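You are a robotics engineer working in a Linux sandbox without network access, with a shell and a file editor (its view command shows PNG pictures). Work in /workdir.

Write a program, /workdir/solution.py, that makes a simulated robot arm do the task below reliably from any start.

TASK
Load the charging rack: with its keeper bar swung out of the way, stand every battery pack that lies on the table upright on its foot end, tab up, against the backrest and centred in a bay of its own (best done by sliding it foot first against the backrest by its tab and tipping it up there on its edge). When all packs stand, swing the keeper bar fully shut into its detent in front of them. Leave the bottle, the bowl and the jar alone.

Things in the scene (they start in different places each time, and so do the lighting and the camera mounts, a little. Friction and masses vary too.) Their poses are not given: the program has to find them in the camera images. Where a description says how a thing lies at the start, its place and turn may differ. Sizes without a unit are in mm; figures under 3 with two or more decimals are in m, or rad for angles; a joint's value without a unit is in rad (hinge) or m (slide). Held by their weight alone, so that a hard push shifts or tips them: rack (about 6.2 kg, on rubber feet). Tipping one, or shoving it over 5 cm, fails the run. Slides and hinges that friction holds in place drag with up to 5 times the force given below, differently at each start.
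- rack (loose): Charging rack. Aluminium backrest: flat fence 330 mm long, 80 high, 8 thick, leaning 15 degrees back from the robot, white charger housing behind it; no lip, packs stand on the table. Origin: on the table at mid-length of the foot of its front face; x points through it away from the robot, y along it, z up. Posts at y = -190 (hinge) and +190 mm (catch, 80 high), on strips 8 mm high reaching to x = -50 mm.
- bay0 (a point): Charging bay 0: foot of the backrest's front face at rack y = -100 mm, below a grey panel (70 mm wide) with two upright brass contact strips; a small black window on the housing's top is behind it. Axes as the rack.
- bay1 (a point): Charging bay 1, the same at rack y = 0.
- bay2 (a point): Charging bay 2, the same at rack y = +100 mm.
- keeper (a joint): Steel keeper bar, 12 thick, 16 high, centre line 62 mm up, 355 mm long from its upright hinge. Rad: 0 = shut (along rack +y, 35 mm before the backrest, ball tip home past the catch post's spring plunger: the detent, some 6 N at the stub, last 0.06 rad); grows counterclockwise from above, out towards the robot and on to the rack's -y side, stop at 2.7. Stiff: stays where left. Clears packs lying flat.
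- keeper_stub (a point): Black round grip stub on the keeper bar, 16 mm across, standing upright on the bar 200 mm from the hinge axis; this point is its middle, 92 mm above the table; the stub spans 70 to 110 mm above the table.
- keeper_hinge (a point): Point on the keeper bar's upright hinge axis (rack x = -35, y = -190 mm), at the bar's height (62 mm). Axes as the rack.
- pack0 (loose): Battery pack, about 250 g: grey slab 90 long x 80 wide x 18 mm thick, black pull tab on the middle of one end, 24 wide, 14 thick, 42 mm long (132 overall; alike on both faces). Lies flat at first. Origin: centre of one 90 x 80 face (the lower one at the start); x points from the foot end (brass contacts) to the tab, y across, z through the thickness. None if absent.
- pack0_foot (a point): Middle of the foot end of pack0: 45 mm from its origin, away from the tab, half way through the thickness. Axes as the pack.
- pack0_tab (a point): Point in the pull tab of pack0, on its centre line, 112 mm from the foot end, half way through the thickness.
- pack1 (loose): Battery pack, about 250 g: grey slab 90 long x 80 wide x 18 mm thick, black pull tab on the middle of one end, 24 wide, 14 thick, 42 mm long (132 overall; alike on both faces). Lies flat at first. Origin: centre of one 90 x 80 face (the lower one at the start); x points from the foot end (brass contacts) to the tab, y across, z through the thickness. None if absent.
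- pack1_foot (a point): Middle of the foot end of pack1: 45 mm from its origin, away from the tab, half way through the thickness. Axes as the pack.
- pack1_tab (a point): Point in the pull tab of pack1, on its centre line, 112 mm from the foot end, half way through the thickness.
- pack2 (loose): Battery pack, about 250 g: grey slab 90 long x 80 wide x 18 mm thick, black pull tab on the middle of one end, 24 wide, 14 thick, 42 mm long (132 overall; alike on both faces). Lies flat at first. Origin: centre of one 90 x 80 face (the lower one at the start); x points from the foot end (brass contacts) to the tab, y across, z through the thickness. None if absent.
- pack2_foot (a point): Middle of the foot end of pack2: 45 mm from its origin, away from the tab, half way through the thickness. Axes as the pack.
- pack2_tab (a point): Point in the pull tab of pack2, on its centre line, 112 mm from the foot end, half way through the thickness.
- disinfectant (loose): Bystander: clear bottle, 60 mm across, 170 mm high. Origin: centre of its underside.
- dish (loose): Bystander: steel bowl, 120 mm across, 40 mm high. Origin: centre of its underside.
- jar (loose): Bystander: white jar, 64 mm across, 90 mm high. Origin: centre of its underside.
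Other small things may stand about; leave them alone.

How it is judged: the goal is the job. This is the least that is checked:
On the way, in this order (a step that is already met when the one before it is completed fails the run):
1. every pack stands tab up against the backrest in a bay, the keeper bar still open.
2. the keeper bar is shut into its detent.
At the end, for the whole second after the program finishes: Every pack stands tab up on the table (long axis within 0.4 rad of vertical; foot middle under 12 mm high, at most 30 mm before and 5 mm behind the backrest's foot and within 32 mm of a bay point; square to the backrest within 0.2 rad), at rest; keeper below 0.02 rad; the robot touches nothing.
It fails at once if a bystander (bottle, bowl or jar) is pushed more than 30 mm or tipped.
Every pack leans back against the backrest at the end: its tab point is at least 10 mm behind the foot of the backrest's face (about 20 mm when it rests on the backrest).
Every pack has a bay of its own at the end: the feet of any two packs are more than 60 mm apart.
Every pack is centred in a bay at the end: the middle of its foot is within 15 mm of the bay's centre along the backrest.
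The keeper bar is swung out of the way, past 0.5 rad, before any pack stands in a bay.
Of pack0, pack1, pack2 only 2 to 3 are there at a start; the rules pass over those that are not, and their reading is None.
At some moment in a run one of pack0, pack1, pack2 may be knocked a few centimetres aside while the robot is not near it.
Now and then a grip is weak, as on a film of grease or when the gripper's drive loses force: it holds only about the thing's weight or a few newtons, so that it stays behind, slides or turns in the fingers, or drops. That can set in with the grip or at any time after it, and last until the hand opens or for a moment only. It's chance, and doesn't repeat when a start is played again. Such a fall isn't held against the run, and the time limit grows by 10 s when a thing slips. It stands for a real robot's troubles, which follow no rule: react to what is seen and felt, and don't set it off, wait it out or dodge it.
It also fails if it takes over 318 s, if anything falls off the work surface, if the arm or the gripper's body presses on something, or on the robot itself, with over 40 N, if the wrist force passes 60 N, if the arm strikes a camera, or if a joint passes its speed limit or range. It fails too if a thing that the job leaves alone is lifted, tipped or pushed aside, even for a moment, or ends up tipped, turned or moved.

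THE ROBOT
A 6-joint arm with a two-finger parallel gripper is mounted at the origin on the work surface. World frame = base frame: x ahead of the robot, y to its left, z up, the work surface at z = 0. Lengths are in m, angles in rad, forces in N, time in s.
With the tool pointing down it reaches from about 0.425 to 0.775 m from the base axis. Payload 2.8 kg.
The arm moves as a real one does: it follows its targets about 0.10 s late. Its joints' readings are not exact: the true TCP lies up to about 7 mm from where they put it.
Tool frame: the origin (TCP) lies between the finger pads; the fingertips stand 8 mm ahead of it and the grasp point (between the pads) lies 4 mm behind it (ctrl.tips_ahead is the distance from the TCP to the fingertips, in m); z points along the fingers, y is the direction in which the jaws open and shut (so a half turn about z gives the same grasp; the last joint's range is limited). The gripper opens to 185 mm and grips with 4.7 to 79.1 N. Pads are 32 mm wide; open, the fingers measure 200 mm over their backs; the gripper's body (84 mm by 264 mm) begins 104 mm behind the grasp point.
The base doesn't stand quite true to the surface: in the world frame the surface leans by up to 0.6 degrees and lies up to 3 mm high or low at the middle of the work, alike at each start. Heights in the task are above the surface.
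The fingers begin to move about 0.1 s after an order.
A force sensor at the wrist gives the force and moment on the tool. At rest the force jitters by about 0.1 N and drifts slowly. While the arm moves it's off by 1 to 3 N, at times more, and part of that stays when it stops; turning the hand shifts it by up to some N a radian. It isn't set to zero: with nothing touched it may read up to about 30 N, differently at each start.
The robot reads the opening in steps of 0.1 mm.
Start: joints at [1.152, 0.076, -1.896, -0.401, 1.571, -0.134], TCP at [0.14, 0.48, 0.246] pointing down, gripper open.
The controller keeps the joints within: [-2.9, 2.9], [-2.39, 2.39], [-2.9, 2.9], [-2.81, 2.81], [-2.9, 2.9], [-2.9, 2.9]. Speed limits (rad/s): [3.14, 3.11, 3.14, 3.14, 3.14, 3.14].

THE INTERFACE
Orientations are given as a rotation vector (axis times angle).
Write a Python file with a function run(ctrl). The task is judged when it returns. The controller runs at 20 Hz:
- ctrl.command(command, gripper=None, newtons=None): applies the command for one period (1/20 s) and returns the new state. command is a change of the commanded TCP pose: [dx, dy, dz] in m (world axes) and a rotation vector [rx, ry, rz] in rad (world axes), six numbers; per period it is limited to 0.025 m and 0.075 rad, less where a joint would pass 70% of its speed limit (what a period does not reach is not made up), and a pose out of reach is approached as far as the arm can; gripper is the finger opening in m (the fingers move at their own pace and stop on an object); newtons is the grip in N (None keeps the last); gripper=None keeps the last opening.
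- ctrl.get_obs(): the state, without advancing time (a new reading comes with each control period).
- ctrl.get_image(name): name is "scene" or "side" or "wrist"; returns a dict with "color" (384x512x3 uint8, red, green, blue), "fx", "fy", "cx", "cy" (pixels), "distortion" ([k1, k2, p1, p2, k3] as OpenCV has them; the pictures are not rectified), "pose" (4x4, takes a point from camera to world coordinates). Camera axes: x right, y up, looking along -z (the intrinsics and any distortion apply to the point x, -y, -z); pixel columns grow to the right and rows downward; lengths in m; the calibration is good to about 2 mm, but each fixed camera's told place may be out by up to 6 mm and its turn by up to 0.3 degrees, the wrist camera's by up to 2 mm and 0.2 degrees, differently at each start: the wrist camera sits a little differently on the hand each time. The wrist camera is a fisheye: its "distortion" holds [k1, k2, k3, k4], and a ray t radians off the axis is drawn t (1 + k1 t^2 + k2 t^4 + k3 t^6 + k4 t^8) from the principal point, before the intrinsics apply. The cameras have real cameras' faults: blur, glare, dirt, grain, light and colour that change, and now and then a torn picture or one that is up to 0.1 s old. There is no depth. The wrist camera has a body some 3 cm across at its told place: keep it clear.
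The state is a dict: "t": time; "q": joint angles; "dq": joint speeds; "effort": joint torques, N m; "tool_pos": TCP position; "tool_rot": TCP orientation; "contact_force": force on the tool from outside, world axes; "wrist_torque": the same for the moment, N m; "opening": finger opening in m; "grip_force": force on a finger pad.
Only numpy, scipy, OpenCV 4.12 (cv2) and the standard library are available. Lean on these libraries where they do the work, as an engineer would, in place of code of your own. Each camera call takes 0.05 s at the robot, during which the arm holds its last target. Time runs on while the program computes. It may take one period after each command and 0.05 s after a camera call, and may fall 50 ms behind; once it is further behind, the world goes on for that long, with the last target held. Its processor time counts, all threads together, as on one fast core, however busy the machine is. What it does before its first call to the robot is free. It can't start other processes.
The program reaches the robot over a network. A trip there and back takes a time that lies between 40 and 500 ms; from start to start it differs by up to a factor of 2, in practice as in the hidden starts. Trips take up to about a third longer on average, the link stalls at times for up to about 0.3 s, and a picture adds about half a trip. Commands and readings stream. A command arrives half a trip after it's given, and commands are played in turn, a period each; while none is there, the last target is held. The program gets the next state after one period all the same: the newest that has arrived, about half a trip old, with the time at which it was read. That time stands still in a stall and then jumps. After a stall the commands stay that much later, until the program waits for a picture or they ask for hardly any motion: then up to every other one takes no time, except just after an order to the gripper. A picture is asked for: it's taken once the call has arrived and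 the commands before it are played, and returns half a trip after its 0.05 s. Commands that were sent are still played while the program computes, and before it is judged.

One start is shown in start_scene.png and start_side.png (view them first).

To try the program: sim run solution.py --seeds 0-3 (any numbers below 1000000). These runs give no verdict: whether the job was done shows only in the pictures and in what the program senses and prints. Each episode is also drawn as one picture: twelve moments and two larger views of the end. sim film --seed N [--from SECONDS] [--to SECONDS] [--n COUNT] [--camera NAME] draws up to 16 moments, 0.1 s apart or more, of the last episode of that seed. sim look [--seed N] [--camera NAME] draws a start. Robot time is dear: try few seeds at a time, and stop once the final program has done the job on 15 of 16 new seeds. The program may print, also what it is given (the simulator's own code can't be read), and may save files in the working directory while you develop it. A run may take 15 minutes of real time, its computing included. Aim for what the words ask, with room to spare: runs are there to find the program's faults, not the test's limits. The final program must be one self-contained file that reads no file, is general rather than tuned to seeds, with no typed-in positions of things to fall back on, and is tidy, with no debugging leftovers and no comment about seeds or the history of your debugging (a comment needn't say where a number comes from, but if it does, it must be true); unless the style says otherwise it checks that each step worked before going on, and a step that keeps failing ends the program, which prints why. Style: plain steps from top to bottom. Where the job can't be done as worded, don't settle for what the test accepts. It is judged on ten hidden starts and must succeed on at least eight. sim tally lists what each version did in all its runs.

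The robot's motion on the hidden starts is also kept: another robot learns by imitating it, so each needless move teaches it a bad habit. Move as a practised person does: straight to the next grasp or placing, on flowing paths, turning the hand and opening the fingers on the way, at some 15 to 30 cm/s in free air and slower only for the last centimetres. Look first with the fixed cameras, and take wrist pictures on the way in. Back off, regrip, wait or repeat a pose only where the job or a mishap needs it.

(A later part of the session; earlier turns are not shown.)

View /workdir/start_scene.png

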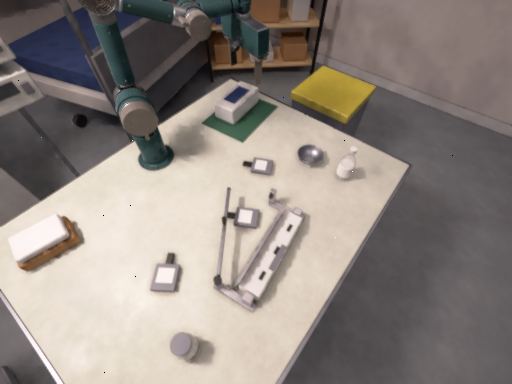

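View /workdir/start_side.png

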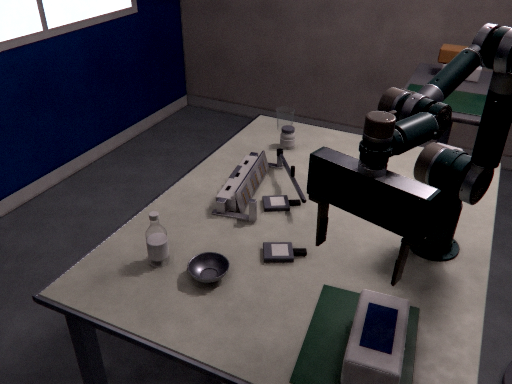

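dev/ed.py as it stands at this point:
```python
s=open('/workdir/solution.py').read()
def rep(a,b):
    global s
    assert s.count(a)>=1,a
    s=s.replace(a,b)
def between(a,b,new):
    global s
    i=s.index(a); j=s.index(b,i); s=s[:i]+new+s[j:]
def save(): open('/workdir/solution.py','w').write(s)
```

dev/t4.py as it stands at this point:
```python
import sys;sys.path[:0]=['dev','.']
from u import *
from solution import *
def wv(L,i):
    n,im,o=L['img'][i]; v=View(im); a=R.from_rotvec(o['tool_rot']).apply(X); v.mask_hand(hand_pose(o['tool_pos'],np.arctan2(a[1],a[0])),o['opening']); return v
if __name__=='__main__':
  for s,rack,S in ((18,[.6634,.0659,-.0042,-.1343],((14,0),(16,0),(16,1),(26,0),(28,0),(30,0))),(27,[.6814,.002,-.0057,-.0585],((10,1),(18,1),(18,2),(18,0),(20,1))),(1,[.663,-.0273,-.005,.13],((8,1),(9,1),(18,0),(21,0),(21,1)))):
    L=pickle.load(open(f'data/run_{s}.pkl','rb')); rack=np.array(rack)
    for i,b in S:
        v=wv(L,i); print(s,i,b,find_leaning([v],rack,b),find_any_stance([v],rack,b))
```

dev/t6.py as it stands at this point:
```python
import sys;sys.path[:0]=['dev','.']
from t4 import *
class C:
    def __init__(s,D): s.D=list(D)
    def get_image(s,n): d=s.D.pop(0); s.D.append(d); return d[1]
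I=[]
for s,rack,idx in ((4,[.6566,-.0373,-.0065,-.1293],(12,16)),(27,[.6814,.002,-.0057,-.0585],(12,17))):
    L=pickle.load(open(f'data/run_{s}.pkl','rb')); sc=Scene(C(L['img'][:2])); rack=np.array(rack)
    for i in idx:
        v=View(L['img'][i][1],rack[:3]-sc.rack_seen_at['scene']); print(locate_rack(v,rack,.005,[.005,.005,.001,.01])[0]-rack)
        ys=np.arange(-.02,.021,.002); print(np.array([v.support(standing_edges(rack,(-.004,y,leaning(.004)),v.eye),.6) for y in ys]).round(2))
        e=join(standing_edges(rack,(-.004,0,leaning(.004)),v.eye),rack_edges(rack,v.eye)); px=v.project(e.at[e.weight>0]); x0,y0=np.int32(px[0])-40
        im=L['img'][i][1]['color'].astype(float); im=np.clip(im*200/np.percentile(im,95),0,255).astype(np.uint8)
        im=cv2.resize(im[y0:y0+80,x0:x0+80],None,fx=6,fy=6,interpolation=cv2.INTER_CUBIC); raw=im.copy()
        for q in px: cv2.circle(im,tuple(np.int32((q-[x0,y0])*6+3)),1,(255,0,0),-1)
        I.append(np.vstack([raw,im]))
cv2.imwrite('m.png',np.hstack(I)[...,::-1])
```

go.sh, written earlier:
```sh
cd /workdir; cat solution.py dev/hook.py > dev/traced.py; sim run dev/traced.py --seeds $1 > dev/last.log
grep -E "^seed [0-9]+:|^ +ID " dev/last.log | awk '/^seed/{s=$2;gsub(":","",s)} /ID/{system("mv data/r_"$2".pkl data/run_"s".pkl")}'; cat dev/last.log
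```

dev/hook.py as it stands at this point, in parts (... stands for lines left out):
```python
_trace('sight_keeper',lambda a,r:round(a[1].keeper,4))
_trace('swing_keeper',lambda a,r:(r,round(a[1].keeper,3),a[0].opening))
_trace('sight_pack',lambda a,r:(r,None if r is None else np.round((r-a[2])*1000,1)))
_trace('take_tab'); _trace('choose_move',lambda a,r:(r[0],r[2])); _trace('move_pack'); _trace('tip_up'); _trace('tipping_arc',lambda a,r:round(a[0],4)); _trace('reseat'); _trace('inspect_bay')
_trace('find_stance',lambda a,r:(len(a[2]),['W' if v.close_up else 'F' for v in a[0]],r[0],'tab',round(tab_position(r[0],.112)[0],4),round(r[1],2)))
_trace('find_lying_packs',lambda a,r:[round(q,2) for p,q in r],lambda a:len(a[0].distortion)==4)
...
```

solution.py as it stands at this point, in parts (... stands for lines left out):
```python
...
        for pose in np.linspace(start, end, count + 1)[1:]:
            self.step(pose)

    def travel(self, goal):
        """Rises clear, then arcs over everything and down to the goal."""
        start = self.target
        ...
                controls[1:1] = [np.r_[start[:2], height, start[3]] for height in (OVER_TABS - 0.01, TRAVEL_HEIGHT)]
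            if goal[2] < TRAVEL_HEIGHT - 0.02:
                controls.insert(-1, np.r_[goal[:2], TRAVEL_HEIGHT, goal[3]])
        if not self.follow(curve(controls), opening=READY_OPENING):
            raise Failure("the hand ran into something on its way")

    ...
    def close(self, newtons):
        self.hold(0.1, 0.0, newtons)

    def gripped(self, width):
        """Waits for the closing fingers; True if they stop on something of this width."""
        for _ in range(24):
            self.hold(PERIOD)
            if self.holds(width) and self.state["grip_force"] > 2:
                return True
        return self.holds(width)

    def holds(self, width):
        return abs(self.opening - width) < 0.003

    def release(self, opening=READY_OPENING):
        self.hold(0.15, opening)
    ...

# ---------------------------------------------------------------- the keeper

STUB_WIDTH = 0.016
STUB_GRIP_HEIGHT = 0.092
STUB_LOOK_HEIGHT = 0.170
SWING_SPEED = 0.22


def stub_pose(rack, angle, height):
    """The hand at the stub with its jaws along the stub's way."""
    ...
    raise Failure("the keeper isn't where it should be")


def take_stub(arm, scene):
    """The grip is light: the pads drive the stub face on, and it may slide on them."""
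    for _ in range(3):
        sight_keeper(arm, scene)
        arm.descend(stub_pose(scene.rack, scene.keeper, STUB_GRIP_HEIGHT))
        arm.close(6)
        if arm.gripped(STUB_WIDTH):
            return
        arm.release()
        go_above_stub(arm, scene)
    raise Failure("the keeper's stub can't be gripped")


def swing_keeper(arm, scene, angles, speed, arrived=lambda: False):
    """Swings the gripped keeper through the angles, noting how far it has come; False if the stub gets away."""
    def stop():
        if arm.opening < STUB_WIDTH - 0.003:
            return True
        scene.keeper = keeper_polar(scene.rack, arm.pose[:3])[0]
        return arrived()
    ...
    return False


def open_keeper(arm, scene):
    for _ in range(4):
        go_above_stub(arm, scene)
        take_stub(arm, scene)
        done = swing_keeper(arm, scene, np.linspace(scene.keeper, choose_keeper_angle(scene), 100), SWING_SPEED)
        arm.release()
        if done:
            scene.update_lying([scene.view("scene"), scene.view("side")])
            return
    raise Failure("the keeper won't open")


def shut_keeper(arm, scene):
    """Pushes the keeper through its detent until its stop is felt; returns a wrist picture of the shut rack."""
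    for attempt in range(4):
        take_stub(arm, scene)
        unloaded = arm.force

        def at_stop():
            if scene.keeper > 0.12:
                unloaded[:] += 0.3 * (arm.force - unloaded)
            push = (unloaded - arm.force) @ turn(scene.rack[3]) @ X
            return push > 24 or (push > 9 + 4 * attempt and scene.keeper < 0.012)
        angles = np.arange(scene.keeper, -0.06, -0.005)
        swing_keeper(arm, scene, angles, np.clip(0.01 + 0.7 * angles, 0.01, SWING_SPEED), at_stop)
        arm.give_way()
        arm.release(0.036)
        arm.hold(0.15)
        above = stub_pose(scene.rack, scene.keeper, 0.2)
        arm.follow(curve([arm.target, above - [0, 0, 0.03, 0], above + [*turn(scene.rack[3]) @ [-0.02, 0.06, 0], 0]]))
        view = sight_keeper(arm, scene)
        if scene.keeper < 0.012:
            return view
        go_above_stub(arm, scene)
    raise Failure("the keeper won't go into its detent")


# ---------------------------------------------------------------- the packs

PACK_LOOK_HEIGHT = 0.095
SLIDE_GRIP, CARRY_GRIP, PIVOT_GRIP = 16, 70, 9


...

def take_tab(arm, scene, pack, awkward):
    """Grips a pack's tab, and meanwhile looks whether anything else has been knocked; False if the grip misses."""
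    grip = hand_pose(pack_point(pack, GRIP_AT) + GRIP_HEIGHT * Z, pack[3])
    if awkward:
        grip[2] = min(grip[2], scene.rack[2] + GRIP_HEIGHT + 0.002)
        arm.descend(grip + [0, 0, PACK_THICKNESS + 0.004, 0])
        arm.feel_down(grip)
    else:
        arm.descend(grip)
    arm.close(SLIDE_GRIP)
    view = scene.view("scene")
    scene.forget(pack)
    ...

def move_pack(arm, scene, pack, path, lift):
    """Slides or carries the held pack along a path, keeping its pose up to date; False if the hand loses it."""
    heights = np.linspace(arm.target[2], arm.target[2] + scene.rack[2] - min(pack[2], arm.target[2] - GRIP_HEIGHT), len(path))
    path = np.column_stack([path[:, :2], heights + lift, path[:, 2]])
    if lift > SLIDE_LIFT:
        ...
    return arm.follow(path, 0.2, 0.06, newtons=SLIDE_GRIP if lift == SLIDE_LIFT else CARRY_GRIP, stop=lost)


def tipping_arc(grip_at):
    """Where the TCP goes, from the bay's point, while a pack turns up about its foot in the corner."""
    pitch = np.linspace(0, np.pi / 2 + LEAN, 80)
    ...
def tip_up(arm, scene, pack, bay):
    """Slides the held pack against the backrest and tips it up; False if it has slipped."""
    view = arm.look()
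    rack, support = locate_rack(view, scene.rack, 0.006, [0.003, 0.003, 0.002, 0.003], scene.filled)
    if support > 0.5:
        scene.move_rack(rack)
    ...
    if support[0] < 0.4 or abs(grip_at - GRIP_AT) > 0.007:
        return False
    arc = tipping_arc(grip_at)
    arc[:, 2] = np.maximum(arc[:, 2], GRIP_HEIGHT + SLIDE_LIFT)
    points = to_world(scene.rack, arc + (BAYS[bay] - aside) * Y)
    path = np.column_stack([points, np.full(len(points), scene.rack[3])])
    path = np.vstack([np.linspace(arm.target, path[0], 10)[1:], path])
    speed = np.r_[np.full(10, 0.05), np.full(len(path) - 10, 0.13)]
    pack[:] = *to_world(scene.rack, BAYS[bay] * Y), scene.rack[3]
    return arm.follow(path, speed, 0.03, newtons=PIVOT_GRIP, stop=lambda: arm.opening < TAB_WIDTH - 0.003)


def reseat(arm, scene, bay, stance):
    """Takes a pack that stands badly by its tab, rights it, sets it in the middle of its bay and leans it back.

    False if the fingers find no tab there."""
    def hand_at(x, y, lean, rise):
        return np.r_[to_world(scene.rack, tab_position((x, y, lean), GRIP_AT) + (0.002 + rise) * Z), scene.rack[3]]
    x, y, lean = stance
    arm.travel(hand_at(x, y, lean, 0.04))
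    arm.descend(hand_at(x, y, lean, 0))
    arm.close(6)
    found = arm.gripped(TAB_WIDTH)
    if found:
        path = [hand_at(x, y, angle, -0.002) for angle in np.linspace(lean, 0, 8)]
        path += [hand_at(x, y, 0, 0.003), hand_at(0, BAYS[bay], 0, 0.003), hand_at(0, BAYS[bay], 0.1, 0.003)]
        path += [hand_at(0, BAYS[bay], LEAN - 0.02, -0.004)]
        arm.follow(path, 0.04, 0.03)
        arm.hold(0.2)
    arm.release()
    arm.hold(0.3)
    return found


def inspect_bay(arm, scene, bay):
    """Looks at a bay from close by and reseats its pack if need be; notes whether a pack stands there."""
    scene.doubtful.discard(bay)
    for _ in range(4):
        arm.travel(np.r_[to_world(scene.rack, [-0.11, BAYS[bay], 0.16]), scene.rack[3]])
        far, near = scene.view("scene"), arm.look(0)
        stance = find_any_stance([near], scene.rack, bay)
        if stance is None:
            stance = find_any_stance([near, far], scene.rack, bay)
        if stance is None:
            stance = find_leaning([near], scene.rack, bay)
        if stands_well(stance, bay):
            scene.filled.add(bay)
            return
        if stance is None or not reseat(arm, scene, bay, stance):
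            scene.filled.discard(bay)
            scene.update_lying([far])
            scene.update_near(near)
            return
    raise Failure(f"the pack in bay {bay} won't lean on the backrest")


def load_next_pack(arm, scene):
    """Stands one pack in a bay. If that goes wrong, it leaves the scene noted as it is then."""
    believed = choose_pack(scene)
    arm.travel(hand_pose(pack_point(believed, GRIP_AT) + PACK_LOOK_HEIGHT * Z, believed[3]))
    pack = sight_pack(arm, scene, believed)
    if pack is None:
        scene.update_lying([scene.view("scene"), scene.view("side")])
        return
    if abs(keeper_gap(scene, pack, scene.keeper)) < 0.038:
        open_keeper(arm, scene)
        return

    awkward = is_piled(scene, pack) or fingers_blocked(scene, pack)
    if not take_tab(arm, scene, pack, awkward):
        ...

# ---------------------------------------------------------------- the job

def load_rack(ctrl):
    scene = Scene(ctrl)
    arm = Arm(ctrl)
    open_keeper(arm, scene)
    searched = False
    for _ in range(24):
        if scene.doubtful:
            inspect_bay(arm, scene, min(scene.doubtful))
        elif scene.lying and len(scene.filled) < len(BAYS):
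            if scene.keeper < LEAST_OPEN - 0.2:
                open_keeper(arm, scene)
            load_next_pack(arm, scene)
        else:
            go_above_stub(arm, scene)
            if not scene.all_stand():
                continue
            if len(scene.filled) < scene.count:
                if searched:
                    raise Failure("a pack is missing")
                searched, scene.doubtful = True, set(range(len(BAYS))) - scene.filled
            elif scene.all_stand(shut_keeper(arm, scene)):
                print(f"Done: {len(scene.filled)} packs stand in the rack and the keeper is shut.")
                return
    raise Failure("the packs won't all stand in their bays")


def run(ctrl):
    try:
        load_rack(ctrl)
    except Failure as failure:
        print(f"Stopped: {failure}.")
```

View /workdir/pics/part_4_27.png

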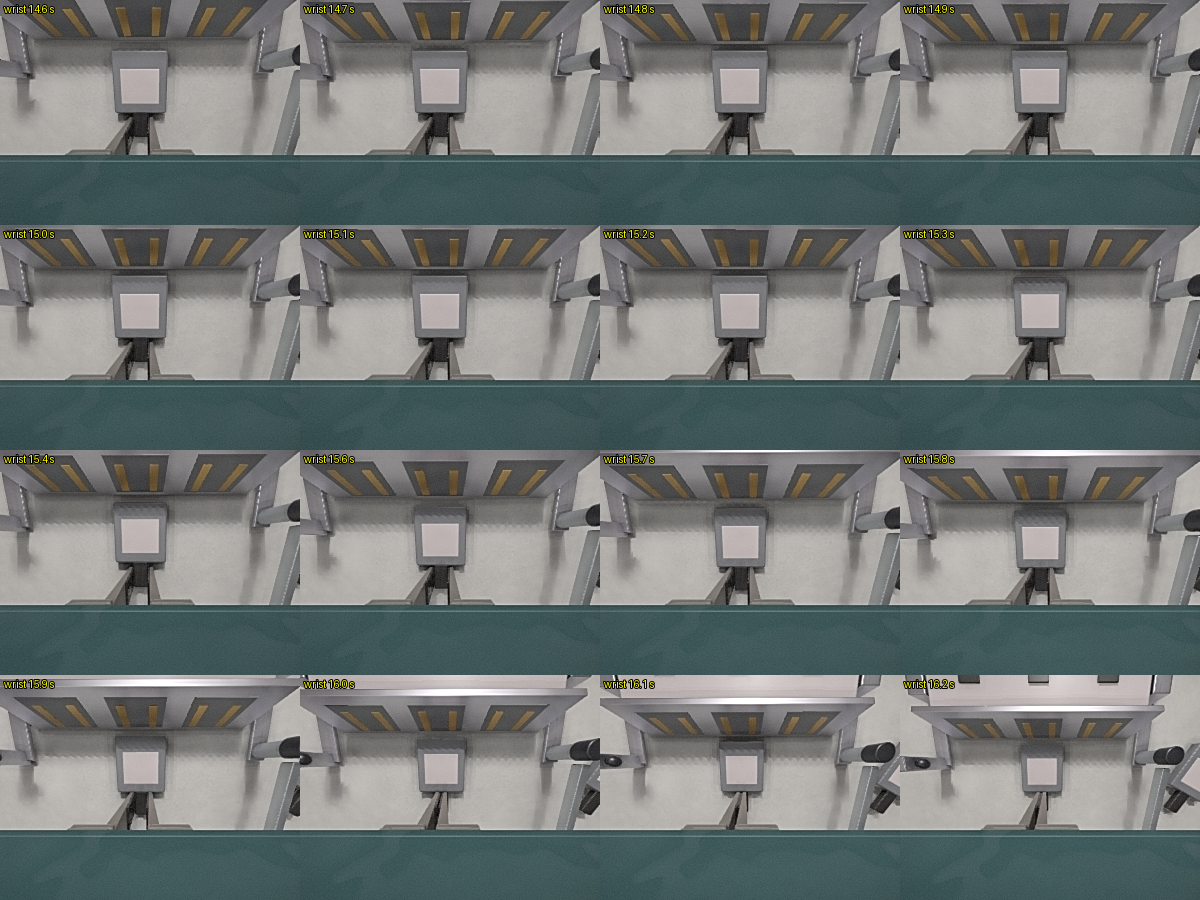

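```bash
cd /workdir && python3 - <<'E'
import sys; sys.path.insert(0,'dev')
import ed
from ed import rep,between,save
# grip check
between("    def gripped(self, width):","    def holds(self",'''    def gripped(self, width):
        """Waits for the closing fingers; True if they come to rest on something of this width."""
        for _ in range(24):
            before = self.state
            self.hold(PERIOD)
            at_rest = self.state["t"] > before["t"] and abs(self.opening - before["opening"]) < 0.001
            if at_rest and self.holds(width) and self.state["grip_force"] > 2:
                return True
        return self.holds(width)

''')
rep('''    def travel(self, goal):''','''    def travel(self, goal, opening=READY_OPENING):''')
rep("curve(controls), opening=READY_OPENING)","curve(controls), opening=opening)")
# keeper
between("def take_stub(","def swing_keeper(",'''def take_stub(arm, scene):
    """True if the stub is gripped. The grip is light: the pads drive the stub face on, and it may slide on them."""
    sight_keeper(arm, scene)
    arm.descend(stub_pose(scene.rack, scene.keeper, STUB_GRIP_HEIGHT))
    arm.close(STUB_GRIP)
    return arm.gripped(STUB_WIDTH)


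''')
rep("        if arm.opening < STUB_WIDTH - 0.003:\n","        if not arm.holds(STUB_WIDTH):\n")
rep("STUB_WIDTH = 0.016\n","STUB_WIDTH = 0.016\nSTUB_GRIP = 12\n")
between("def open_keeper(","# ---------------------------------------------------------------- the packs",'''def open_keeper(arm, scene):
    for _ in range(4):
        go_above_stub(arm, scene)
        done = take_stub(arm, scene) and swing_keeper(
            arm, scene, np.linspace(scene.keeper, choose_keeper_angle(scene), 100), SWING_SPEED)
        arm.release()
        if done:
            scene.update_lying([scene.view("scene"), scene.view("side")])
            return
    raise Failure("the keeper won't open")


def shut_keeper(arm, scene):
    """Pushes the keeper through its detent until its stop is felt, and rises to where the whole rack is in view."""
    if take_stub(arm, scene):
        unloaded = arm.force

        def at_stop():
            if scene.keeper > 0.12:
                unloaded[:] += 0.3 * (arm.force - unloaded)
            push = (unloaded - arm.force) @ turn(scene.rack[3]) @ X
            return push > 22 or (push > 9 and scene.keeper < SHUT)
        angles = np.arange(scene.keeper, -0.06, -0.005)
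        swing_keeper(arm, scene, angles, np.clip(0.01 + 0.7 * angles, 0.01, SWING_SPEED), at_stop)
    arm.give_way()
    arm.release(0.036)
    arm.hold(0.15)
    above = stub_pose(scene.rack, scene.keeper, 0.2)
    arm.follow(curve([arm.target, above - [0, 0, 0.03, 0], above + [*turn(scene.rack[3]) @ [-0.02, 0.06, 0], 0]]))


''')
rep("SWING_SPEED = 0.22\n","SWING_SPEED = 0.22\nSHUT = 0.012\n")
# packs
rep("SLIDE_GRIP, CARRY_GRIP, PIVOT_GRIP = 16, 70, 9","PIVOT_GRIP, CARRY_GRIP = 9, 70      # a tab turns in the first grip; the second holds a pack level")
rep('''    grip = hand_pose(pack_point(pack, GRIP_AT) + GRIP_HEIGHT * Z, pack[3])
    if awkward:
''','''    if not is_piled(scene, pack):       # a pack's height is poorly seen, but the table is nearly level
        slope = 0.001 + 0.006 * np.linalg.norm((pack - scene.rack)[:2])
        pack[2] = np.clip(pack[2], scene.rack[2] - slope, scene.rack[2] + slope)
    grip = hand_pose(pack_point(pack, GRIP_AT) + GRIP_HEIGHT * Z, pack[3])
    if awkward:
''')
rep("arm.close(SLIDE_GRIP)","arm.close(PIVOT_GRIP)")
between("    heights = np.linspace(arm.target[2]","def tipping_arc(",'''    end = np.r_[path[-1, :2], scene.rack[2] + GRIP_HEIGHT, path[-1, 2]]
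    path = np.column_stack([path[:, :2], np.linspace(arm.target[2], end[2], len(path)) + lift, path[:, 2]])

    def lost():
        if not arm.holds(TAB_WIDTH):
            return True
        pack[:] = *to_world(arm.pose, GRIP_AT * X)[:2], scene.rack[2], arm.pose[3]
        return False
    if lift == SLIDE_LIFT:
        return arm.follow(path, 0.2, 0.06, stop=lost)
    # The grip eases before the pack is set down, so that it gives if the pack meets the table early.
    return (arm.follow([*path, end + [0, 0, 0.018, 0]], 0.2, newtons=CARRY_GRIP, stop=lost)
            and arm.follow([end + [0, 0, SLIDE_LIFT, 0]], 0.05, 0.05, newtons=PIVOT_GRIP, stop=lost))


''')
rep("[0.003, 0.003, 0.002, 0.003], scene.filled)","[0.003, 0.003, 0.0003, 0.003], scene.filled)")
rep("np.maximum(arc[:, 2], GRIP_HEIGHT + SLIDE_LIFT)","np.maximum(arc[:, 2], GRIP_HEIGHT + SLIDE_LIFT / 2)")
rep("0.03, newtons=PIVOT_GRIP, stop=lambda: arm.opening < TAB_WIDTH - 0.003)","0.03, stop=lambda: not arm.holds(TAB_WIDTH))")
between("def reseat(","def load_next_pack(",'''def reseat(arm, scene, bay, stance):
    """Takes a pack that stands badly by its tab, rights it, sets it in the middle of its bay and leans it back.

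    The tab is taken near its end, where the fingertips clear the stub of a shut keeper."""
    def hand_at(x, y, lean, rise):
        return np.r_[to_world(scene.rack, tab_position((x, y, lean), 0.124) + rise * Z), scene.rack[3]]
    x, y, lean = stance
    arm.travel(hand_at(x, y, lean, 0.04), opening=0.08)
    arm.descend(hand_at(x, y, lean, 0))
    arm.close(6)
    if arm.gripped(TAB_WIDTH):
        path = [hand_at(x, y, angle, -0.002) for angle in np.linspace(lean, 0, 8)]
        path += [hand_at(x, y, 0, 0.003), hand_at(0, BAYS[bay], 0, 0.003), hand_at(0, BAYS[bay], 0.1, 0.003)]
        path += [hand_at(0, BAYS[bay], LEAN - 0.02, -0.004)]
        arm.follow(path, 0.04, 0.03, stop=lambda: not arm.holds(TAB_WIDTH))
        arm.hold(0.2)
    arm.release()
    arm.hold(0.3)


def sight_bay(arm, scene, bay):
    """How a pack stands in a bay (None if none does), once two pictures agree on it, as a pack may be rocking."""
    earlier = None
    for look in range(10):
        view = arm.look()
        stance = find_any_stance([view], scene.rack, bay)
        if stance is None:
            stance = find_leaning([view], scene.rack, bay)
        if stance is None and earlier is None and look > 0:
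            break
        if stance is not None and earlier is not None and np.all(abs(stance - earlier) < [0.005, 0.004, 0.05]):
            break
        earlier = stance
    scene.update_near(view)
    return stance


def inspect_bay(arm, scene, bay):
    """Looks at a bay from close by and reseats its pack if need be; notes whether a pack stands there."""
    scene.doubtful.discard(bay)
    for _ in range(4):
        arm.travel(np.r_[to_world(scene.rack, [-0.11, BAYS[bay], 0.16]), scene.rack[3]])
        stance = sight_bay(arm, scene, bay)
        if stance is None:
            scene.filled.discard(bay)
            scene.survey()
            return
        if stands_well(stance, bay):
            scene.filled.add(bay)
            return
        print(f"The pack in bay {bay} stands badly; reseating it.")
        reseat(arm, scene, bay, stance)
    raise Failure(f"the pack in bay {bay} won't lean on the backrest")


''')
between("def load_rack(","def run(",'''def load_rack(ctrl):
    scene = Scene(ctrl)
    arm = Arm(ctrl)
    open_keeper(arm, scene)
    searched, pushes = False, 0
    for _ in range(24):
        if scene.doubtful:
            inspect_bay(arm, scene, min(scene.doubtful))
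        elif scene.lying and len(scene.filled) < len(BAYS):
            if scene.keeper < LEAST_OPEN - 0.2:
                open_keeper(arm, scene)
            load_next_pack(arm, scene)
        elif len(scene.filled) < scene.count:
            if searched:
                raise Failure("a pack is missing")
            searched, scene.doubtful = True, set(range(len(BAYS))) - scene.filled
        else:
            go_above_stub(arm, scene)
            if not scene.all_stand():
                continue
            if scene.keeper > SHUT:
                if pushes == 4:
                    raise Failure("the keeper won't go into its detent")
                pushes += 1
                shut_keeper(arm, scene)
            if scene.all_stand(sight_keeper(arm, scene)) and scene.keeper < SHUT:
                print(f"Done: {len(scene.filled)} packs stand in the rack and the keeper is shut.")
                return
    raise Failure("the packs won't all stand in their bays")


''')
save()
E
sed -i "s/_trace('inspect_bay')/_trace('inspect_bay'); _trace('sight_bay')/" dev/hook.py
cat > dev/t6.py <<'E'
import sys;sys.path[:0]=['dev','.']
from t4 import *
import time
L=pickle.load(open('data/run_1.pkl','rb')); rack=np.array([.6662,-.0265,-.0063,.128])
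for i in (18,19,20,21):
    for b in (0,1):
        v=wv(L,i); t=time.process_time(); print(i,b,find_leaning([v],rack,b),find_any_stance([v],rack,b),time.process_time()-t)
E
python3 dev/t6.py; bash dev/go.sh 1,2,27
```

```text
18 0 [-0.0016 -0.101   0.2707] [-0.0016 -0.101   0.2707] 1.052002977
18 1 [-0.0028  0.0002  0.2881] [-0.0028  0.0002  0.2881] 1.2161185889999997
19 0 None None 1.3289356889999997
19 1 None None 1.002297844
20 0 None None 0.9732809439999999
20 1 None [-0.0146  0.0446 -0.1572] 1.0131584409999999
21 0 None None 1.0595300129999998
21 1 None None 1.1259961769999993
seed 1: ran (50.66 s, 5.78 s of it while the program computed)
  peaks (forces smoothed over 0.04 s; joint_speed as a share of its limit): {'wrist_N': 24.17, 'joint_speed': 0.49}
  printed:
      5.8-  5.8 i2 locate_rack (array([ 0.6652, -0.0262, -0.0052,  0.1278]), 'd', array([-3.5,  3.8, -5.2, -7.3]), 0.55)
      5.4-  5.8 i2 sight_keeper 0.3417
      7.4-  9.5 i2 swing_keeper (True, 2.02, 0.015743999999999998)
     12.7- 12.7 i5 find_lying_packs [0.88, 0.93, 0.42, 0.26]
     12.3- 12.7 i5 sight_pack (array([ 0.5423, -0.1242, -0.0055, -0.23  ]), array([ -4. ,   0.9,   1.8, -15.2]))
     12.7- 14.4 i6 take_tab True
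     14.4- 14.4 i6 choose_move (1, 0.004)
     14.4- 15.7 i6 move_pack True
     16.1- 16.1 i7 locate_rack (array([ 0.6631, -0.0275, -0.0052,  0.1291]), 'd', array([-2.2, -1.2,  0. ,  1.3]), 0.39)
     16.1- 16.1 i7 tipping_arc 0.1171
     15.7- 18.8 i7 tip_up True
     19.5- 19.5 i9 locate_rack (array([ 0.6629, -0.0271, -0.0055,  0.1275]), 'd', array([-2.3, -0.9, -0.2, -0.3]), 0.95)
     19.5- 19.5 i9 find_stance (5, ['W'], array([-0.0053, -0.0002,  0.3213]), 'tab', 0.0215, 0.69)
     22.5- 22.5 i10 find_lying_packs [0.83, 0.45, 0.33, 0.43]
     22.1- 22.5 i10 sight_pack (array([ 0.4355, -0.3766, -0.0051, -0.6802]), array([-0.4,  3.6,  0.6, -4.9]))
     24.0- 24.0 i11 find_stance (5, ['F'], array([-0.0001, -0.0012,  0.2521]), 'tab', 0.0192, 0.86)
     22.5- 24.2 i11 take_tab True
     24.2- 24.2 i11 choose_move (0, 0.004)
     24.2- 26.2 i11 move_pack True
     26.6- 26.6 i12 locate_rack (array([ 0.6641, -0.0271, -0.0053,  0.1285]), 'd', array([1.2, 0. , 0.1, 1. ]), 0.43)
     26.6- 26.6 i12 tipping_arc 0.1177
     26.2- 29.3 i12 tip_up True
     30.0- 30.0 i14 locate_rack (array([ 0.6633, -0.0268, -0.0045,  0.1284]), 'd', array([0.4, 0.3, 0.9, 0.9]), 0.93)
     30.0- 30.0 i14 find_stance (5, ['W'], array([-0.0027, -0.1014,  0.3029]), 'tab', 0.0221, 0.86)
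     32.3- 32.3 i16 find_stance (5, ['F', 'F'], array([-0.0062, -0.0996,  0.3302]), 'tab', 0.0216, 0.96)
     32.3- 32.3 i16 find_stance (5, ['F', 'F'], array([-0.0003,  0.0006,  0.2806]), 'tab', 0.0221, 0.8)
     32.9- 32.9 i17 locate_rack (array([ 0.6483, -0.0328, -0.0045,  0.1284]), 'd', array([-15.,  -6.,   0.,   0.]), 0.01)
     32.3- 32.9 i17 sight_keeper 2.0021
     34.5- 37.9 i17 swing_keeper (False, -0.015, 0.015872)
     39.9- 39.9 i18 locate_rack (array([ 0.6658, -0.0268, -0.0059,  0.127 ]), 'd', array([ 2.5,  0. , -1.3, -1.4]), 0.8)
     39.4- 39.9 i18 sight_keeper 0.0007
     40.3- 40.3 i20 find_stance (5, ['F', 'F', 'W'], array([-0.    , -0.1018,  0.236 ]), 'tab', 0.0174, 0.66)
     40.3- 40.3 i20 find_stance (5, ['F', 'F', 'W'], array([-0.0071,  0.019 ,  0.3141]), 'tab', 0.019, 0.34)
     42.7- 42.7 i21 find_stance (82, ['W'], array([0.0008, 0.0214, 0.2027]), 'tab', 0.0145, 0.48)
     42.7- 42.7 i21 find_stance (5, ['W'], array([ 0.0007, -0.0016,  0.262 ]), 'tab', 0.021, 0.22)
     43.4- 43.4 i22 find_stance (82, ['W'], array([0.0008, 0.0208, 0.1979]), 'tab', 0.014, 0.49)
     43.4- 43.4 i22 find_stance (5, ['W'], array([ 0.0006, -0.0022,  0.2562]), 'tab', 0.0203, 0.26)
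     43.4- 43.4 i22 find_lying_packs [0.35, 0.41, 0.44, 0.37]
     42.3- 43.4 i22 sight_bay None
     40.3- 43.9 i23 inspect_bay None
     44.9- 44.9 i24 find_stance (82, ['W'], array([0.0001, 0.021 , 0.2059]), 'tab', 0.0142, 0.49)
     44.9- 44.9 i24 find_stance (5, ['W'], array([-0.    , -0.0023,  0.2624]), 'tab', 0.0203, 0.25)
     45.7- 45.7 i25 find_stance (82, ['W'], array([0.    , 0.0211, 0.2067]), 'tab', 0.0142, 0.5)
     45.7- 45.7 i25 find_stance (5, ['W'], array([-0.0002, -0.0021,  0.263 ]), 'tab', 0.0202, 0.26)
     45.7- 45.7 i25 find_lying_packs [0.36, 0.41, 0.37, 0.42]
     44.5- 45.7 i25 sight_bay None
     43.9- 46.5 i26 inspect_bay None
     48.0- 48.0 i27 find_stance (82, ['W'], array([ 0.0004,  0.1047, -0.0591]), 'tab', -0.0152, 0.5)
     48.0- 48.0 i27 find_stance (5, ['W'], array([-0.0001,  0.1067,  0.2606]), 'tab', 0.0201, 0.17)
     48.7- 48.7 i28 find_stance (82, ['W'], array([-0.0002,  0.1124, -0.0725]), 'tab', -0.0173, 0.33)
     48.7- 48.7 i28 find_stance (5, ['W'], array([-0.0001,  0.1066,  0.2642]), 'tab', 0.0204, 0.16)
     48.7- 48.7 i28 find_lying_packs [0.37, 0.46, 0.36, 0.36]
     47.6- 48.7 i28 sight_bay None
     46.5- 49.2 i29 inspect_bay None
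    Stopped: a pack is missing.
    ID f3f1b000
seed 2: ran (78.39 s, 6.06 s of it while the program computed)
  peaks (forces smoothed over 0.04 s; joint_speed as a share of its limit): {'wrist_N': 27.77, 'joint_speed': 0.5}
  printed:
      5.2-  5.2 i2 locate_rack (array([ 0.6659, -0.0804, -0.0052, -0.1291]), 'd', array([-4.6, -4.3, -5.1, -6.9]), 0.9)
      4.7-  5.2 i2 sight_keeper 0.51
      6.9-  8.8 i2 swing_keeper (True, 1.9, 0.015616)
     12.7- 12.7 i5 find_lying_packs [0.9, 0.75, 0.34, 0.49]
     12.2- 12.7 i5 sight_pack (array([ 0.5552,  0.0013, -0.0052, -0.4611]), array([ -1.5,  -2.5,   1.4, -10.9]))
     12.7- 14.5 i6 take_tab True
     14.5- 14.5 i6 choose_move (1, 0.004)
     14.5- 16.0 i6 move_pack True
     16.5- 16.5 i7 locate_rack (array([ 0.6656, -0.0823, -0.005 , -0.1301]), 'd', array([-0.2, -1.9,  0.2, -1. ]), 0.79)
     16.5- 16.5 i7 tipping_arc 0.1169
     16.0- 19.2 i7 tip_up True
     20.1- 20.1 i9 locate_rack (array([ 0.6659, -0.0819, -0.0051, -0.1297]), 'd', array([ 0.2,  0.4, -0.1,  0.4]), 0.96)
     20.1- 20.1 i9 find_stance (5, ['W'], array([-0.0061, -0.0035,  0.3277]), 'tab', 0.0214, 0.86)
     22.8- 22.8 i10 find_lying_packs [0.82, 0.43, 0.37, 0.32]
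     22.3- 22.8 i10 sight_pack (array([ 0.4965, -0.2632, -0.0033, -0.4612]), array([ -2.2,   0.9,   2. , -22.7]))
     24.5- 24.5 i11 find_stance (5, ['F'], array([ 0.0006, -0.0077,  0.2667]), 'tab', 0.0214, 0.93)
     22.8- 24.6 i11 take_tab True
     24.6- 24.6 i11 choose_move (0, 0.004)
     24.6- 26.1 i11 move_pack True
     26.6- 26.6 i12 locate_rack (array([ 0.6663, -0.0818, -0.005 , -0.1278]), 'd', array([0.4, 0. , 0.2, 1.9]), 0.75)
     26.6- 26.6 i12 tipping_arc 0.1171
     26.1- 29.3 i12 tip_up True
     30.2- 30.2 i14 locate_rack (array([ 0.6664, -0.0814, -0.0058, -0.1309]), 'd', array([ 0.1,  0.4, -0.8, -3.1]), 0.92)
     30.2- 30.2 i14 find_stance (5, ['W'], array([-0.0028, -0.1002,  0.3024]), 'tab', 0.022, 0.89)
     34.0- 34.0 i15 find_lying_packs [0.71, 0.46, 0.39, 0.46]
     33.4- 34.0 i15 sight_pack (array([ 0.5165,  0.4055, -0.0091,  0.2828]), array([-0.2, -1.2, -2.8, -9.5]))
     35.6- 35.6 i16 find_stance (5, ['F'], array([ 0.0008, -0.1025,  0.2749]), 'tab', 0.0225, 0.78)
     35.6- 35.6 i16 find_stance (5, ['F'], array([ 0.0004, -0.0071,  0.2679]), 'tab', 0.0214, 0.89)
     34.0- 35.8 i16 take_tab True
     35.8- 35.8 i16 choose_move (2, 0.004)
     35.8- 38.4 i16 move_pack True
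     38.9- 38.9 i17 locate_rack (array([ 0.6654, -0.0828, -0.0058, -0.1303]), 'd', array([-1. , -1.4,  0. ,  0.6]), 0.71)
     38.9- 38.9 i17 tipping_arc 0.1169
     38.4- 41.7 i17 tip_up True
     42.6- 42.6 i19 locate_rack (array([ 0.6654, -0.0823, -0.0052, -0.1291]), 'd', array([-0. ,  0.5,  0.5,  1.2]), 0.99)
     42.6- 42.6 i19 find_stance (5, ['W'], array([-0.006 ,  0.1012,  0.3288]), 'tab', 0.0217, 0.87)
     45.8- 45.8 i21 find_stance (5, ['F', 'F'], array([ 0.0001, -0.1001,  0.2793]), 'tab', 0.0223, 1.05)
     45.8- 45.8 i21 find_stance (5, ['F', 'F'], array([-0.0004, -0.0016,  0.2641]), 'tab', 0.0202, 0.93)
     45.8- 45.8 i21 find_stance (5, ['F', 'F'], array([-0.0029,  0.1002,  0.2981]), 'tab', 0.0214, 1.01)
     46.6- 46.6 i22 locate_rack (array([ 0.6506, -0.0884, -0.0052, -0.1289]), 'd', array([-14.8,  -6. ,   0. ,   0.2]), -0.02)
     45.8- 46.6 i22 sight_keeper 1.8784
     48.3- 52.1 i22 swing_keeper (False, -0.02, 0.015743999999999998)
     54.1- 54.1 i23 locate_rack (array([ 0.6673, -0.0803, -0.0064, -0.1297]), 'd', array([ 1.9,  2.1, -1.1, -0.6]), 0.98)
     53.6- 54.1 i23 sight_keeper 0.0072
     54.7- 54.7 i25 find_stance (5, ['F', 'F', 'W'], array([-0.0024, -0.0844,  0.3045]), 'tab', 0.0226, 0.86)
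     54.7- 54.7 i25 find_stance (5, ['F', 'F', 'W'], array([-0.0028, -0.0037,  0.2942]), 'tab', 0.0211, 1.01)
     54.7- 54.7 i25 find_stance (5, ['F', 'F', 'W'], array([-0.0056,  0.0994,  0.3245]), 'tab', 0.0216, 1.11)
     57.3- 57.3 i26 find_stance (82, ['W'], array([ 0.0003, -0.1144, -0.0941]), 'tab', -0.0192, 0.63)
     58.2- 58.2 i27 find_stance (82, ['W'], array([ 0.0004, -0.1147, -0.0988]), 'tab', -0.0196, 0.66)
     58.2- 58.2 i27 find_lying_packs [0.5, 0.42, 0.45, 0.34]
     56.8- 58.2 i27 sight_bay [ 0.0004 -0.1147 -0.0988]
    The pack in bay 0 stands badly; reseating it.
     58.2- 62.2 i27 reseat None
     63.9- 63.9 i28 find_stance (82, ['W'], array([ 0.0003, -0.0927, -0.0961]), 'tab', -0.0194, 0.39)
     63.9- 63.9 i28 find_stance (5, ['W'], array([-0.0041, -0.0829,  0.2748]), 'tab', 0.0177, 0.53)
     64.6- 64.6 i29 find_stance (82, ['W'], array([ 0.    , -0.1152, -0.0946]), 'tab', -0.0195, 0.65)
     65.2- 65.2 i30 find_stance (82, ['W'], array([ 0.0002, -0.0932, -0.0962]), 'tab', -0.0195, 0.38)
     65.2- 65.2 i30 find_stance (5, ['W'], array([-0.0043, -0.0831,  0.2771]), 'tab', 0.0176, 0.53)
     66.1- 66.1 i31 find_stance (82, ['W'], array([ 0.0003, -0.095 , -0.0973]), 'tab', -0.0196, 0.43)
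     66.1- 66.1 i31 find_stance (5, ['W'], array([-0.0044, -0.0831,  0.2778]), 'tab', 0.0177, 0.53)
     66.1- 66.1 i31 find_lying_packs [0.47, 0.37, 0.44, 0.33]
     63.4- 66.1 i31 sight_bay None
     54.7- 67.0 i32 inspect_bay None
     68.2- 68.2 i33 find_stance (82, ['W'], array([ 0.0004, -0.0951, -0.0977]), 'tab', -0.0195, 0.43)
     68.2- 68.2 i33 find_stance (5, ['W'], array([-0.0044, -0.0831,  0.2777]), 'tab', 0.0176, 0.53)
     69.3- 69.3 i34 find_stance (82, ['W'], array([ 0.0003, -0.1152, -0.0979]), 'tab', -0.0196, 0.67)
     70.0- 70.0 i35 find_stance (82, ['W'], array([ 0.0004, -0.1152, -0.098 ]), 'tab', -0.0195, 0.67)
     70.0- 70.0 i35 find_lying_packs [0.47, 0.37, 0.44, 0.34]
     67.7- 70.0 i35 sight_bay [ 0.0004 -0.1152 -0.098 ]
    The pack in bay 0 stands badly; reseating it.
     70.0- 74.0 i35 reseat None
     75.7- 75.7 i36 find_stance (82, ['W'], array([ 0.0004, -0.0936, -0.094 ]), 'tab', -0.0191, 0.4)
     75.7- 75.7 i36 find_stance (5, ['W'], array([-0.0039, -0.0829,  0.2736]), 'tab', 0.0177, 0.53)
     76.3- 76.3 i37 find_stance (82, ['W'], array([ 0.0003, -0.0939, -0.0956]), 'tab', -0.0194, 0.39)
     76.3- 76.3 i37 find_stance (5, ['W'], array([-0.0041, -0.0829,  0.2754]), 'tab', 0.0177, 0.53)
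     76.3- 76.3 i37 find_lying_packs [0.47, 0.3, 0.44, 0.32]
     75.2- 76.3 i37 sight_bay None
     67.0- 76.9 i38 inspect_bay None
    Stopped: a pack is missing.
    ID 7bb2ccab
seed 27: ran (112.51 s, 12.22 s of it while the program computed)
  peaks (forces smoothed over 0.04 s; joint_speed as a share of its limit): {'wrist_N': 16.38, 'joint_speed': 0.47}
  printed:
      5.8-  5.8 i2 locate_rack (array([ 0.6804,  0.0028, -0.0068, -0.058 ]), 'd', array([-4.3, -4.9, -6.6, -4.5]), 0.85)
      5.3-  5.8 i2 sight_keeper 0.8921
      7.5-  8.7 i2 swing_keeper (True, 1.5, 0.015616)
     12.3- 12.3 i5 find_lying_packs [0.73, 0.4, 0.59, 0.3]
     11.8- 12.3 i5 sight_pack (array([ 0.5125,  0.0121, -0.0066, -0.5654]), array([-2.8,  2.5, -1.1, -3.8]))
     12.3- 14.1 i6 take_tab True
     14.1- 14.1 i6 choose_move (1, 0.004)
     14.1- 15.6 i6 move_pack True
     16.1- 16.1 i7 locate_rack (array([ 0.6815,  0.002 , -0.0063, -0.0582]), 'd', array([ 1.2, -0.8,  0.5, -0.2]), 0.76)
     16.1- 16.1 i7 tipping_arc 0.1168
     15.6- 18.8 i7 tip_up True
     20.2- 20.2 i10 locate_rack (array([ 0.6813,  0.0019, -0.0055, -0.0581]), 'd', array([-0.2, -0. ,  0.8,  0.1]), 0.98)
     20.2- 20.2 i10 find_stance (5, ['W'], array([-0.0059, -0.0015,  0.3308]), 'tab', 0.022, 0.9)
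     23.6- 23.6 i11 find_lying_packs [0.8, 0.43, 0.44, 0.32]
     23.1- 23.6 i11 sight_pack (array([ 0.4449,  0.4239, -0.0097,  0.6094]), array([ 1.6, -2.9, -3.3, -2.1]))
     25.1- 25.1 i12 find_stance (5, ['F'], array([ 0.001 , -0.0071,  0.2642]), 'tab', 0.0215, 0.8)
     23.6- 25.4 i12 take_tab True
     25.4- 25.4 i12 choose_move (2, 0.004)
     25.4- 27.8 i12 move_pack True
     28.3- 28.3 i13 locate_rack (array([ 0.6815,  0.0014, -0.0055, -0.0573]), 'd', array([ 0.2, -0.5,  0.1,  0.7]), 0.74)
     28.3- 28.3 i13 tipping_arc 0.1171
     27.8- 31.0 i13 tip_up True
     32.2- 32.2 i16 locate_rack (array([ 0.6813,  0.0017, -0.0053, -0.0568]), 'd', array([-0.3,  0.3,  0.1,  0.5]), 0.99)
     32.2- 32.2 i16 find_stance (5, ['W'], array([-0.0026,  0.0997,  0.3039]), 'tab', 0.0223, 0.75)
     35.3- 35.3 i17 find_lying_packs [0.87, 0.45, 0.42, 0.39]
     34.7- 35.3 i17 sight_pack (array([ 0.6359, -0.3231,  0.0068, -0.528 ]), array([-4.3,  0.1,  9.7, -7.9]))
     42.0- 42.0 i18 find_stance (5, ['F'], array([ 0.0011, -0.0085,  0.266 ]), 'tab', 0.0218, 0.75)
     42.0- 42.0 i18 find_stance (5, ['F'], array([-0.0059,  0.0954,  0.3196]), 'tab', 0.0207, 0.82)
     35.3- 42.2 i18 take_tab True
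     42.2- 42.2 i18 choose_move (None, 0.1)
     42.2- 46.4 i18 move_pack True
     48.0- 48.0 i19 find_lying_packs [0.8, 0.33, 0.32, 0.28]
     47.5- 48.0 i19 sight_pack (array([ 0.5101,  0.1771, -0.0076,  0.3325]), array([-0.4, -1.6, -2.3, -3.9]))
     49.6- 49.6 i20 find_stance (5, ['F'], array([ 0.0009, -0.0084,  0.2621]), 'tab', 0.0213, 0.77)
     49.6- 49.6 i20 find_stance (5, ['F'], array([-0.0024,  0.0954,  0.2909]), 'tab', 0.0211, 0.83)
     48.0- 49.9 i20 take_tab True
     49.9- 49.9 i20 choose_move (0, 0.004)
     49.9- 52.0 i20 move_pack True
     52.5- 52.5 i21 locate_rack (array([ 0.6817,  0.0026, -0.0052, -0.0567]), 'd', array([0.5, 0.9, 0.1, 0.1]), 0.72)
     52.5- 52.5 i21 tipping_arc 0.1166
     52.0- 55.2 i21 tip_up True
     56.6- 56.6 i24 locate_rack (array([ 0.6816,  0.0027, -0.0058, -0.0597]), 'd', array([-0.1,  0.1, -0.6, -3. ]), 0.98)
     56.6- 56.6 i24 find_stance (5, ['W'], array([-0.006 , -0.1   ,  0.3301]), 'tab', 0.0218, 0.92)
     59.0- 59.0 i26 find_stance (5, ['F', 'F'], array([ 0.0008, -0.1004,  0.2775]), 'tab', 0.0229, 0.98)
     59.0- 59.0 i26 find_stance (5, ['F', 'F'], array([-0.0138, -0.0018,  0.3956]), 'tab', 0.0211, 0.94)
     59.0- 59.0 i26 find_stance (5, ['F', 'F'], array([-0.0059,  0.1008,  0.3209]), 'tab', 0.0209, 0.9)
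     61.4- 61.4 i27 find_stance (82, ['W'], array([-0.0074, -0.0023,  0.328 ]), 'tab', 0.0202, 0.71)
     62.1- 62.1 i28 find_stance (82, ['W'], array([-0.0072, -0.0027,  0.3266]), 'tab', 0.0202, 0.71)
     62.1- 62.1 i28 find_lying_packs [0.46, 0.4, 0.37, 0.43]
     60.8- 62.1 i28 sight_bay [-0.0072 -0.0027  0.3266]
     59.0- 62.1 i28 inspect_bay None
     64.4- 64.4 i30 find_stance (5, ['F', 'F'], array([ 0.0009, -0.1007,  0.2783]), 'tab', 0.023, 0.98)
     64.4- 64.4 i30 find_stance (5, ['F', 'F'], array([-0.0096, -0.001 ,  0.3582]), 'tab', 0.0212, 0.89)
     64.4- 64.4 i30 find_stance (5, ['F', 'F'], array([-0.0058,  0.1009,  0.3209]), 'tab', 0.021, 0.9)
     66.7- 66.7 i31 find_stance (82, ['W'], array([-0.0078, -0.0023,  0.3337]), 'tab', 0.0204, 0.71)
     67.4- 67.4 i32 find_stance (82, ['W'], array([-0.0074, -0.0024,  0.3281]), 'tab', 0.0202, 0.71)
     67.4- 67.4 i32 find_lying_packs [0.47, 0.4, 0.44, 0.37]
     66.2- 67.4 i32 sight_bay [-0.0074 -0.0024  0.3281]
     64.4- 67.4 i32 inspect_bay None
     69.6- 69.6 i34 find_stance (5, ['F', 'F'], array([ 0.0008, -0.1008,  0.2787]), 'tab', 0.023, 0.99)
     69.6- 69.6 i34 find_stance (5, ['F', 'F'], array([-0.0148, -0.0025,  0.4022]), 'tab', 0.0208, 0.92)
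     69.6- 69.6 i34 find_stance (5, ['F', 'F'], array([-0.0058,  0.1009,  0.3199]), 'tab', 0.0209, 0.9)
     71.8- 71.8 i35 find_stance (82, ['W'], array([-0.0078, -0.0023,  0.3338]), 'tab', 0.0204, 0.71)
     72.5- 72.5 i36 find_stance (82, ['W'], array([-0.0076, -0.0022,  0.3308]), 'tab', 0.0203, 0.71)
     72.5- 72.5 i36 find_lying_packs [0.48, 0.4, 0.39, 0.45]
     71.3- 72.5 i36 sight_bay [-0.0076 -0.0022  0.3308]
     69.6- 72.5 i36 inspect_bay None
     74.8- 74.8 i38 find_stance (5, ['F', 'F'], array([ 0.0007, -0.1004,  0.2784]), 'tab', 0.0228, 0.98)
     74.8- 74.8 i38 find_stance (5, ['F', 'F'], array([-0.0095, -0.001 ,  0.3575]), 'tab', 0.0213, 0.9)
     74.8- 74.8 i38 find_stance (5, ['F', 'F'], array([-0.0059,  0.1008,  0.3212]), 'tab', 0.0209, 0.91)
     77.1- 77.1 i39 find_stance (82, ['W'], array([-0.0078, -0.0024,  0.3326]), 'tab', 0.0203, 0.71)
     77.9- 77.9 i40 find_stance (82, ['W'], array([-0.0075, -0.0022,  0.3306]), 'tab', 0.0203, 0.71)
     77.9- 77.9 i40 find_lying_packs [0.47, 0.41, 0.37, 0.44]
     76.6- 77.9 i40 sight_bay [-0.0075 -0.0022  0.3306]
     74.8- 77.9 i40 inspect_bay None
     80.2- 80.2 i42 find_stance (5, ['F', 'F'], array([ 0.0008, -0.1008,  0.2788]), 'tab', 0.0229, 0.99)
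     80.2- 80.2 i42 find_stance (5, ['F', 'F'], array([-0.0148, -0.0025,  0.4017]), 'tab', 0.0207, 0.91)
     80.2- 80.2 i42 find_stance (5, ['F', 'F'], array([-0.0058,  0.1008,  0.32  ]), 'tab', 0.0209, 0.9)
     82.3- 82.3 i43 find_stance (82, ['W'], array([-0.0078, -0.0024,  0.3335]), 'tab', 0.0204, 0.71)
     83.0- 83.0 i44 find_stance (82, ['W'], array([-0.0075, -0.0023,  0.3301]), 'tab', 0.0203, 0.71)
     83.0- 83.0 i44 find_lying_packs [0.48, 0.39, 0.37, 0.44]
     81.8- 83.0 i44 sight_bay [-0.0075 -0.0023  0.3301]
     80.2- 83.0 i44 inspect_bay None
     85.3- 85.3 i46 find_stance (5, ['F', 'F'], array([ 0.0007, -0.1004,  0.2788]), 'tab', 0.0229, 0.99)
     85.3- 85.3 i46 find_stance (5, ['F', 'F'], array([-0.0148, -0.0026,  0.4022]), 'tab', 0.0208, 0.91)
     85.3- 85.3 i46 find_stance (5, ['F', 'F'], array([-0.0058,  0.101 ,  0.3196]), 'tab', 0.0209, 0.9)
     87.7- 87.7 i47 find_stance (82, ['W'], array([-0.0078, -0.0023,  0.3344]), 'tab', 0.0204, 0.72)
     88.5- 88.5 i48 find_stance (82, ['W'], array([-0.0077, -0.0026,  0.3327]), 'tab', 0.0203, 0.71)
     88.5- 88.5 i48 find_lying_packs [0.48, 0.4, 0.44, 0.37]
     87.1- 88.5 i48 sight_bay [-0.0077 -0.0026  0.3327]
     85.3- 88.5 i48 inspect_bay None
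     91.2- 91.2 i50 find_stance (5, ['F', 'F'], array([ 0.0007, -0.1003,  0.2785]), 'tab', 0.0229, 0.98)
     91.2- 91.2 i50 find_stance (5, ['F', 'F'], array([-0.0094, -0.0008,  0.3573]), 'tab', 0.0213, 0.89)
     91.2- 91.2 i50 find_stance (5, ['F', 'F'], array([-0.0059,  0.1011,  0.3208]), 'tab', 0.0209, 0.9)
     93.5- 93.5 i51 find_stance (82, ['W'], array([-0.0079, -0.0023,  0.3353]), 'tab', 0.0205, 0.71)
     94.3- 94.3 i52 find_stance (82, ['W'], array([-0.0079, -0.0022,  0.3368]), 'tab', 0.0206, 0.71)
     94.3- 94.3 i52 find_lying_packs [0.48, 0.4, 0.46, 0.38]
     93.0- 94.3 i52 sight_bay [-0.0079 -0.0022  0.3368]
     91.2- 94.3 i52 inspect_bay None
     96.9- 96.9 i54 find_stance (5, ['F', 'F'], array([ 0.0007, -0.1004,  0.2781]), 'tab', 0.0228, 0.98)
     96.9- 96.9 i54 find_stance (5, ['F', 'F'], array([-0.0093, -0.0008,  0.3563]), 'tab', 0.0213, 0.89)
     96.9- 96.9 i54 find_stance (5, ['F', 'F'], array([-0.0059,  0.1009,  0.3207]), 'tab', 0.0209, 0.91)
     99.2- 99.2 i55 find_stance (82, ['W'], array([-0.0078, -0.0023,  0.3342]), 'tab', 0.0204, 0.71)
     99.9- 99.9 i56 find_stance (82, ['W'], array([-0.0079, -0.0021,  0.3356]), 'tab', 0.0205, 0.71)
     99.9- 99.9 i56 find_lying_packs [0.48, 0.4, 0.38, 0.46]
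     98.6- 99.9 i56 sight_bay [-0.0079 -0.0021  0.3356]
     96.9- 99.9 i56 inspect_bay None
    102.3-102.3 i58 find_stance (5, ['F', 'F'], array([ 0.0008, -0.1004,  0.2777]), 'tab', 0.0229, 0.98)
    102.3-102.3 i58 find_stance (5, ['F', 'F'], array([-0.0094, -0.0011,  0.3569]), 'tab', 0.0213, 0.89)
    102.3-102.3 i58 find_stance (5, ['F', 'F'], array([-0.0058,  0.1008,  0.3202]), 'tab', 0.0209, 0.9)
    104.5-104.5 i59 find_stance (82, ['W'], array([-0.0077, -0.0021,  0.3345]), 'tab', 0.0206, 0.71)
    105.3-105.3 i60 find_stance (82, ['W'], array([-0.0075, -0.0021,  0.3303]), 'tab', 0.0203, 0.71)
    105.3-105.3 i60 find_lying_packs [0.46, 0.4, 0.45, 0.45]
    103.9-105.3 i60 sight_bay [-0.0075 -0.0021  0.3303]
    102.3-105.3 i60 inspect_bay None
    107.7-107.7 i62 find_stance (5, ['F', 'F'], array([ 0.0008, -0.1004,  0.2773]), 'tab', 0.0228, 0.99)
    107.7-107.7 i62 find_stance (5, ['F', 'F'], array([-0.0095, -0.0011,  0.3579]), 'tab', 0.0213, 0.89)
    107.7-107.7 i62 find_stance (5, ['F', 'F'], array([-0.0058,  0.1008,  0.3199]), 'tab', 0.0209, 0.9)
    109.9-109.9 i63 find_stance (82, ['W'], array([-0.0077, -0.0024,  0.3322]), 'tab', 0.0203, 0.71)
    110.7-110.7 i64 find_stance (82, ['W'], array([-0.0079, -0.0021,  0.3365]), 'tab', 0.0206, 0.71)
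    110.7-110.7 i64 find_lying_packs [0.47, 0.4, 0.46, 0.38]
    109.3-110.7 i64 sight_bay [-0.0079 -0.0021  0.3365]
    107.7-110.7 i64 inspect_bay None
    Stopped: the packs won't all stand in their bays.
    ID 6637b62a
seed 1 drawn, picture: /workdir/pics/film_50_1.png
seed 2 drawn, picture: /workdir/pics/film_50_2.png
seed 27 drawn, picture: /workdir/pics/film_50_27.png
3 run
```

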